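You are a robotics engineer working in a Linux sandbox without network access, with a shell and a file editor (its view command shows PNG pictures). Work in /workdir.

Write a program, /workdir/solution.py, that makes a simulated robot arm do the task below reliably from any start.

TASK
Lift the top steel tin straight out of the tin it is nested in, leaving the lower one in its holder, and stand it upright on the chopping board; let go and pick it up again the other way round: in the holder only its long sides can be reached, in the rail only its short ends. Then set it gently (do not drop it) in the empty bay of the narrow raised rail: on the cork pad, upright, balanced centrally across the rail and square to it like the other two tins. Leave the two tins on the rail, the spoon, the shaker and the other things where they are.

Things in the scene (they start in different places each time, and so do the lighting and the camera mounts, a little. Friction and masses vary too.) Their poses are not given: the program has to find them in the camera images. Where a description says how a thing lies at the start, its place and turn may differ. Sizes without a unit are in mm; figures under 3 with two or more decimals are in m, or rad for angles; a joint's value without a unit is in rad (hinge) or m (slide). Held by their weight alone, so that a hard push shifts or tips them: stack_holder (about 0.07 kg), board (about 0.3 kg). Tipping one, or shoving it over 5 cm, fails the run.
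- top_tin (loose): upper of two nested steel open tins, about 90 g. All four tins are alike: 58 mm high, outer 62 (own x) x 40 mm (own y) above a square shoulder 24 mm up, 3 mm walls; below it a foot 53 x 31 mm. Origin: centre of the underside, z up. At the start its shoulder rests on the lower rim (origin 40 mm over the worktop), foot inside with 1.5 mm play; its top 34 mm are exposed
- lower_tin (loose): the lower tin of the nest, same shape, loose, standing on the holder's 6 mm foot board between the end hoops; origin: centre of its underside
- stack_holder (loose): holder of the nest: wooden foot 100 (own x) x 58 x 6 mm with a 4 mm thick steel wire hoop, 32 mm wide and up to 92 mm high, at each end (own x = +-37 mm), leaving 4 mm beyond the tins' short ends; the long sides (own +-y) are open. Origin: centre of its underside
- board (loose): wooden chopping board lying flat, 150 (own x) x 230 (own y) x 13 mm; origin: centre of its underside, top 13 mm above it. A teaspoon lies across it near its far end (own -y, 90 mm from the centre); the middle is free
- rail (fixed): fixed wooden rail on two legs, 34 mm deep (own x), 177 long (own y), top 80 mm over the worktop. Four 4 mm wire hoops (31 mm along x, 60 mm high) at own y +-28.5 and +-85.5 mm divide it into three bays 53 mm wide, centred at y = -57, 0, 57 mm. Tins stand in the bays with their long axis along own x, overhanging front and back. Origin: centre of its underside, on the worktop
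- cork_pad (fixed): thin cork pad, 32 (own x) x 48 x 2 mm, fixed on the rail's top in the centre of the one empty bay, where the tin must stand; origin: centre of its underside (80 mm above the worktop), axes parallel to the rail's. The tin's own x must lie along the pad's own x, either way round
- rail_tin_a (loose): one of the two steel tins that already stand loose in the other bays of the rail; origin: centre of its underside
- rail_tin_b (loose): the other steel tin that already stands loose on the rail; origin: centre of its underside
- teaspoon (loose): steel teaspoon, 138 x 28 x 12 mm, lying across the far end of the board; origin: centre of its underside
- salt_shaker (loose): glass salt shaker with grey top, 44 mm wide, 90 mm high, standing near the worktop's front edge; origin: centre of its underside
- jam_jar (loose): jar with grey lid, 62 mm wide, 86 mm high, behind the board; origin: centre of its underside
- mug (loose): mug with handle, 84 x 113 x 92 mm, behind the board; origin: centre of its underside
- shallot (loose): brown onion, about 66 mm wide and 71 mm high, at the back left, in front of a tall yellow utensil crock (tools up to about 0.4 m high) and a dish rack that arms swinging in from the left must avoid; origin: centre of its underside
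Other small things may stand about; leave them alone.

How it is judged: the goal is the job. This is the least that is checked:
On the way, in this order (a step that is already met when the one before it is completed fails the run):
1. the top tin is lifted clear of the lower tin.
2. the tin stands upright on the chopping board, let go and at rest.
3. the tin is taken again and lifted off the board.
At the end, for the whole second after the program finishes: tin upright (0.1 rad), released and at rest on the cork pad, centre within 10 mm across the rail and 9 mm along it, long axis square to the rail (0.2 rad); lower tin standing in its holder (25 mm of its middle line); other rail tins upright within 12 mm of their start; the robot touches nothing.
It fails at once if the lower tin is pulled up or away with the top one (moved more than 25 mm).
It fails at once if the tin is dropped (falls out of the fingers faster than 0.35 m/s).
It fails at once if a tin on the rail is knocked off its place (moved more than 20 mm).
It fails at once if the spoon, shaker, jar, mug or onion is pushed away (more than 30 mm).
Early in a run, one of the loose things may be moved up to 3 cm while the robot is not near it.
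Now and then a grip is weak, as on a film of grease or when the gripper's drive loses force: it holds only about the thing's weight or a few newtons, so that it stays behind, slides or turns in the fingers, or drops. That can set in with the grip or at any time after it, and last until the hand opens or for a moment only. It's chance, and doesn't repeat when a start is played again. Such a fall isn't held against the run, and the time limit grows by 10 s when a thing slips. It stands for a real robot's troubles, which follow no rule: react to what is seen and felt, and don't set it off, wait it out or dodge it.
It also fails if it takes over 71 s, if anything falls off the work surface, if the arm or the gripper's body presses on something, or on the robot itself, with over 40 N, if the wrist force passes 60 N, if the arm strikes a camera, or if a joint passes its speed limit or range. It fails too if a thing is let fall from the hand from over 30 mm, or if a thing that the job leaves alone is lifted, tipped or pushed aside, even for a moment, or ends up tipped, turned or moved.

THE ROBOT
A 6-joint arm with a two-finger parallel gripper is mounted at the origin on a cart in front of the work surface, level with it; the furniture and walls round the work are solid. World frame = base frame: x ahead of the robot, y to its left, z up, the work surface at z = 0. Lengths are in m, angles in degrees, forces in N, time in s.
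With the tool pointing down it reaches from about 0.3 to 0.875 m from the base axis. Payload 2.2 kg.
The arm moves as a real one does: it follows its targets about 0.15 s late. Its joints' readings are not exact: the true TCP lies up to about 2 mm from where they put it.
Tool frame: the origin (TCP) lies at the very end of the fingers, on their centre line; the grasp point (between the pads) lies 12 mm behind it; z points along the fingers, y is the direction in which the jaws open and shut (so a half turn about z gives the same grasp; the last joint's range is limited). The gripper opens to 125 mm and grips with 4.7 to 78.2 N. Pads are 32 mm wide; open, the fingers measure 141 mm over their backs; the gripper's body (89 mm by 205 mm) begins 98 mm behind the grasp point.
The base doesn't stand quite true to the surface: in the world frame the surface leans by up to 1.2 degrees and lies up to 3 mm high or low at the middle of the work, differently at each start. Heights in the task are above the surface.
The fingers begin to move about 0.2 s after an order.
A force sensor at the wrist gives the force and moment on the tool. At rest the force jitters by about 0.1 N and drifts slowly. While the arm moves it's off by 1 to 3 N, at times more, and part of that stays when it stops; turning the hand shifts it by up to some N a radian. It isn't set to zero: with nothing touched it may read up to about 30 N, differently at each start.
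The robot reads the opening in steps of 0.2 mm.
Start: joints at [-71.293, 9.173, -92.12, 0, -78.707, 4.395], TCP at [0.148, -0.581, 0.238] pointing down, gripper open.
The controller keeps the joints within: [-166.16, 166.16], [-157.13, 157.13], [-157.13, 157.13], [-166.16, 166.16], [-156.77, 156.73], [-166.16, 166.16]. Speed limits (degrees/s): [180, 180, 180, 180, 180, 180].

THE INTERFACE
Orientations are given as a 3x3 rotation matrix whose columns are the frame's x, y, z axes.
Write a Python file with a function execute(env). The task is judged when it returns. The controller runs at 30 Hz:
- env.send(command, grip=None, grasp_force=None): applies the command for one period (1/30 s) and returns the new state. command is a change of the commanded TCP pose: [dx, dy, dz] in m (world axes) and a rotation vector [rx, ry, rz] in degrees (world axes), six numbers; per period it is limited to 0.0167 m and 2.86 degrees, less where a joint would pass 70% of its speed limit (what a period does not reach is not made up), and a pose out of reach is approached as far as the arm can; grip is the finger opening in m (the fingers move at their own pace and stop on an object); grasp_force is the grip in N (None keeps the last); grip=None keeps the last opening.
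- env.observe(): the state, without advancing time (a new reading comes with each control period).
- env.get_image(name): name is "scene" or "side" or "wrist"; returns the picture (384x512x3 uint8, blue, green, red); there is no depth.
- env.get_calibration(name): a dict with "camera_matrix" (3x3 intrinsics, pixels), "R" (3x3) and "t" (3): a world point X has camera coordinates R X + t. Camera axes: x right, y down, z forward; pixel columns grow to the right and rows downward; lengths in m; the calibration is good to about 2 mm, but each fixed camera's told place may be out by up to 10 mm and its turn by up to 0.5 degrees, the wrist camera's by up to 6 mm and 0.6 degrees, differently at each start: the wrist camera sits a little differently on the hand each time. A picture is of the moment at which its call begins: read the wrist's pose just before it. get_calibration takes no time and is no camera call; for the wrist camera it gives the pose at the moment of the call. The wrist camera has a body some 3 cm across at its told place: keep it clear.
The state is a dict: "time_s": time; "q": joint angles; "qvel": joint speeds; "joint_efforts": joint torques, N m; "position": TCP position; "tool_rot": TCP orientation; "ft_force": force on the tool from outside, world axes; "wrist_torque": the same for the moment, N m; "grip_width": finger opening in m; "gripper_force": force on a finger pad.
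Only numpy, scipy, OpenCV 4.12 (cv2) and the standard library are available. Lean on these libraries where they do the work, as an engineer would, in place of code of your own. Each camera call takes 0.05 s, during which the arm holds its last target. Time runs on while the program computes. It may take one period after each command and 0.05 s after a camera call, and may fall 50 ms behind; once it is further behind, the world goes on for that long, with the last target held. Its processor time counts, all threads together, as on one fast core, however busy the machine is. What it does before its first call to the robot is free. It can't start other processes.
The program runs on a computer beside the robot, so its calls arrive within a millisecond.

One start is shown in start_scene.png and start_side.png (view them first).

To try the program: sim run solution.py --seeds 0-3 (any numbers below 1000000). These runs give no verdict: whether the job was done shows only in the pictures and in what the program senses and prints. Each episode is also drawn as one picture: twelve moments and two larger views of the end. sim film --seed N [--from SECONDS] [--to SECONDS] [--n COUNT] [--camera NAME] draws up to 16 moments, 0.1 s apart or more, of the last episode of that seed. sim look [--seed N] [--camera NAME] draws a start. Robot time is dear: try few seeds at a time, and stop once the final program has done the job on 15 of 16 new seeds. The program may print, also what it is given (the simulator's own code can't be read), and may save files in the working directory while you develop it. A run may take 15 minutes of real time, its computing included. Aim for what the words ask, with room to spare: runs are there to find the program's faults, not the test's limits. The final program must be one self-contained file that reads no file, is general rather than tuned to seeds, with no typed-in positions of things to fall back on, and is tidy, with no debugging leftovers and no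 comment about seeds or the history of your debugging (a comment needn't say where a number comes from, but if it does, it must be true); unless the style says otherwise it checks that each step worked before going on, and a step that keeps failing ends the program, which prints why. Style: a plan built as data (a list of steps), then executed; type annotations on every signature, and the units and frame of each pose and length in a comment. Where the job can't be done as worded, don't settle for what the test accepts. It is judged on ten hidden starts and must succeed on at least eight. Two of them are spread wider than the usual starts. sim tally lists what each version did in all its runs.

View /workdir/start_scene.png

View /workdir/start_side.png

```bash
cd /workdir; ls -la; sim --help; sim run --help; sim look --help; sim film --help; nproc; python3 -V
```

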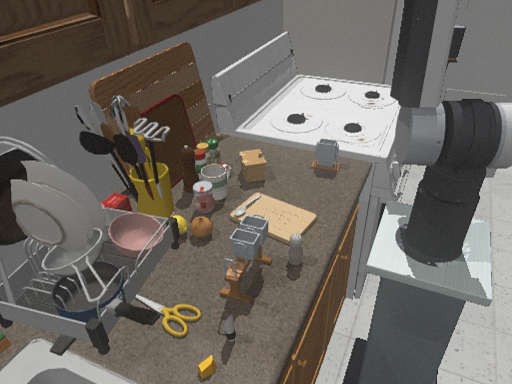

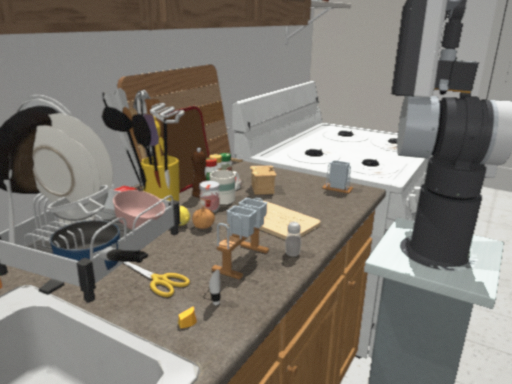

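```text
total 636
drwxr-xr-x  3 agent agent   4096 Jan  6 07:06 .
drwxr-xr-x 23 root  root    4096 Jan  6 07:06 ..
drwxr-xr-x  2 agent agent   4096 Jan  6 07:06 pics
-rw-r--r--  1 agent agent 348144 Jan  1  1970 start_scene.png
-rw-r--r--  1 agent agent 286826 Jan  1  1970 start_side.png
usage: sim [-h] {run,look,film,tally} ...

positional arguments:
  {run,look,film,tally}

options:
  -h, --help            show this help message and exit
usage: sim run [-h] [--seeds SEEDS] [--film] program

positional arguments:
  program

options:
  -h, --help     show this help message and exit
  --seeds SEEDS
  --film
usage: sim look [-h] [--seed SEED] [--camera CAMERA]

options:
  -h, --help       show this help message and exit
  --seed SEED
  --camera CAMERA
usage: sim film [-h] [--seed SEED] [--from START] [--to STOP] [--n N]
                [--camera CAMERA]

options:
  -h, --help       show this help message and exit
  --seed SEED
  --from START
  --to STOP
  --n N
  --camera CAMERA
4
Python 3.13.15
```

```bash
cd /workdir; mkdir -p d; cat > probe.py <<'E'
import numpy as np, cv2, pickle, time
def execute(env):
    s=env.observe(); print(s); print([a for a in dir(env) if not a.startswith('_')])
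    out={}
    for n in ['scene','side','wrist']:
        c=env.get_calibration(n); im=env.get_image(n); out[n]=(c,im)
        print(n,c,'centre',-np.array(c['R']).T@np.array(c['t']))
    pickle.dump((s,out),open('d/p0.pkl','wb'))
    cv2.imwrite('d/w0.png',out['wrist'][1])
E
sim run probe.py --seeds 0; for s in 1 2 3 4 5 6; do sim look --seed $s; done; ls pics
```

```text
seed 0: ran (1.45 s)
  peaks (forces smoothed over 0.04 s; joint_speed as a share of its limit): {'wrist_N': 0.15, 'joint_speed': 0.0}
  printed:
    {'time_s': 0.0, 'q': array([-71.28777034,   9.53534222, -92.12303754,   0.14155974,
           -78.72993332,   4.39195483]), 'qvel': array([ 0.14370937, -0.04465765, -0.11372039, -0.00648662, -0.09938663,
           -0.00561946]), 'joint_efforts': array([-2.06383242e-01, -3.94878225e+01,  3.40135101e+01, -1.86733154e+00,
            3.42774615e-02,  6.67945838e-03]), 'position': array([ 0.1490334 , -0.58024776,  0.23453294]), 'tool_rot': array([[ 2.46866478e-01, -9.69049497e-01,  1.20897909e-04],
           [-9.69024630e-01, -2.46859245e-01,  7.19582927e-03],
           [-6.94326997e-03, -1.89356208e-03, -9.99974102e-01]]), 'ft_force': array([  3.7797292 ,   7.31012802, -12.24736577]), 'wrist_torque': array([ 0.24848158, -0.01073491,  0.07123662]), 'gripper_force': 0.0, 'grip_width': 0.12509499999999998}
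    ['MotionError', 'get_calibration', 'get_image', 'observe', 'send']
    scene {'camera_matrix': array([[397.52973237,   0.        , 261.67743988],
           [  0.        , 397.52973237, 197.16836451],
           [  0.        ,   0.        ,   1.        ]]), 'R': array([[-0.91265718, -0.40804121, -0.02364837],
           [-0.22309571,  0.54580256, -0.80766817],
           [ 0.34246924, -0.7318483 , -0.58916287]]), 't': array([0.46040266, 0.12946103, 1.09976432])} centre [0.07243654 0.92206375 0.76338962]
    side {'camera_matrix': array([[445.53631386,   0.        , 257.86891928],
           [  0.        , 445.53631386, 190.68832776],
           [  0.        ,   0.        ,   1.        ]]), 'R': array([[-0.87154247, -0.49000214, -0.017653  ],
           [-0.16835966,  0.33287889, -0.92781823],
           [ 0.46050923, -0.80566094, -0.37261469]]), 't': array([0.46286327, 0.12555355, 1.19113647])} centre [-0.12398619  1.14466199  0.56849674]
    wrist {'camera_matrix': array([[282.35145667,   0.        , 256.78851651],
           [  0.        , 282.35145667, 190.94765018],
           [  0.        ,   0.        ,   1.        ]]), 'R': array([[-0.96901615, -0.24699169, -0.00167743],
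           [-0.23912457,  0.93640704,  0.25682933],
           [-0.06186395,  0.24927288, -0.96645532]]), 't': array([-0.00898495,  0.54682747,  0.59887163])} centre [ 0.15910189 -0.66355475  0.43832627]
1 run
picture: /workdir/pics/look_1.png
picture: /workdir/pics/look_2.png
picture: /workdir/pics/look_3.png
picture: /workdir/pics/look_4.png
picture: /workdir/pics/look_5.png
picture: /workdir/pics/look_6.png
look_1.png
look_2.png
look_3.png
look_4.png
look_5.png
look_6.png
```

```bash
cd /workdir; python3 -c "
import cv2,numpy as np
ims=[cv2.imread(f'pics/look_{i}.png') for i in range(1,7)]
print(ims[0].shape)
cv2.imwrite('d/m.png',np.vstack([np.hstack(ims[:3]),np.hstack(ims[3:])]))
"
```

View /workdir/d/m.png

View /workdir/d/w0.png

```text
(384, 512, 3)
```

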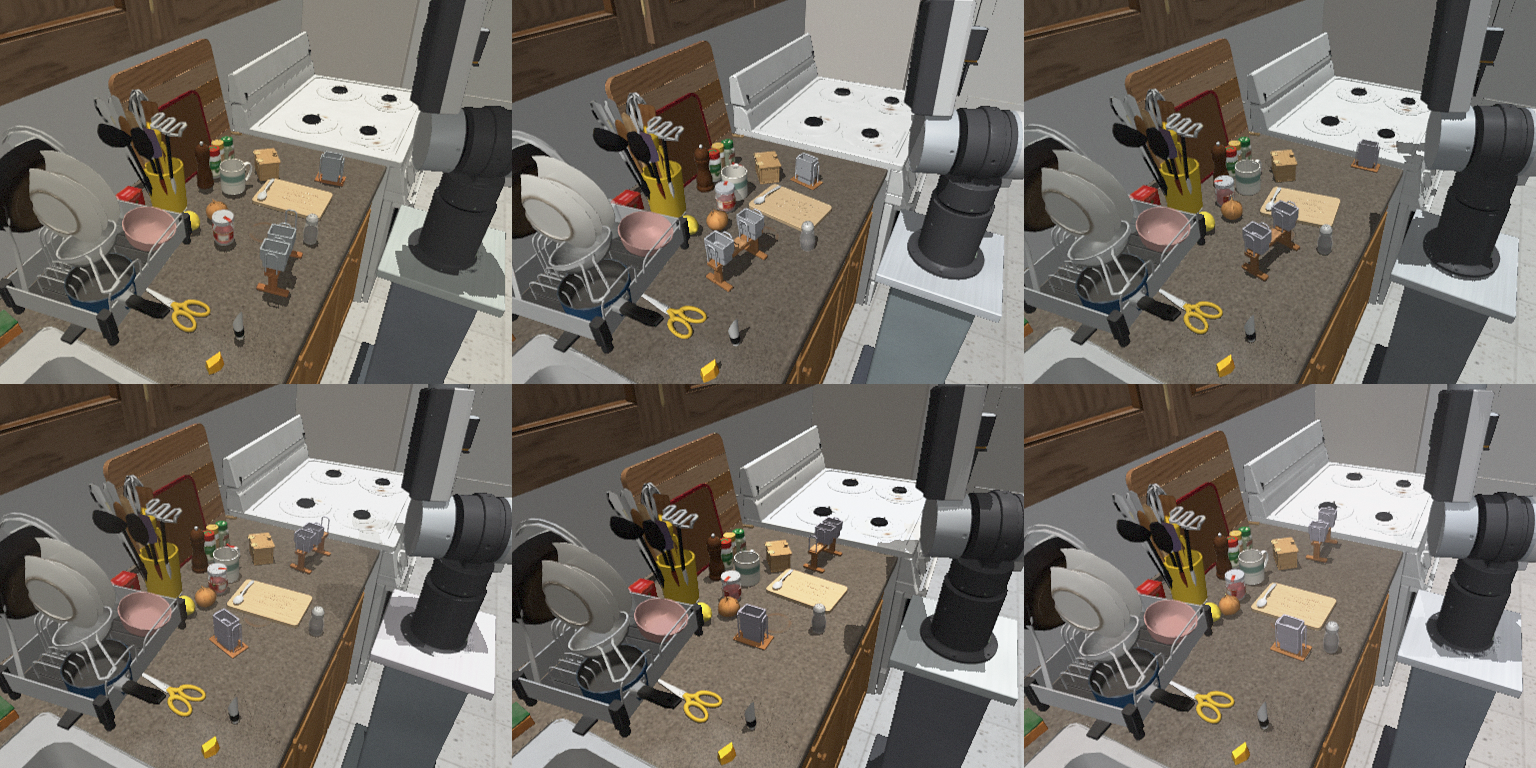

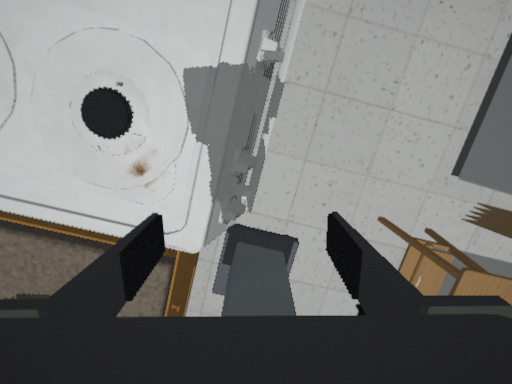

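```bash
cd /workdir; cat > top.py <<'E'
import pickle,cv2,numpy as np
s,o=pickle.load(open('d/p0.pkl','rb'))
c=o['scene'][0];K,R,t=[np.array(c[k]) for k in('camera_matrix','R','t')]
def top(im):
    # px: col = (0.6-y)*500, row=(0.95-x)*500
    A=np.array([[0,-1/500,.95],[-1/500,0,.6],[0,0,1]])
    H=K@np.c_[R[:,0],R[:,1],t]@A
    o=cv2.warpPerspective(im,H,(600,400),flags=cv2.WARP_INVERSE_MAP|cv2.INTER_CUBIC)
    for i in range(0,600,50): cv2.line(o,(i,0),(i,399),(0,255,0) if i==300 else (0,90,0),1)
    for i in range(25,400,50): cv2.line(o,(0,i),(599,i),(0,255,0) if i==225 else (0,90,0),1)
    return o
ims=[top(o['scene'][1])]+[top(cv2.imread(f'pics/look_{i}.png')) for i in range(1,6)]
cv2.imwrite('d/m.png',np.vstack([np.hstack(ims[:3]),np.hstack(ims[3:])]))
E
python3 top.py
```

View /workdir/d/m.png

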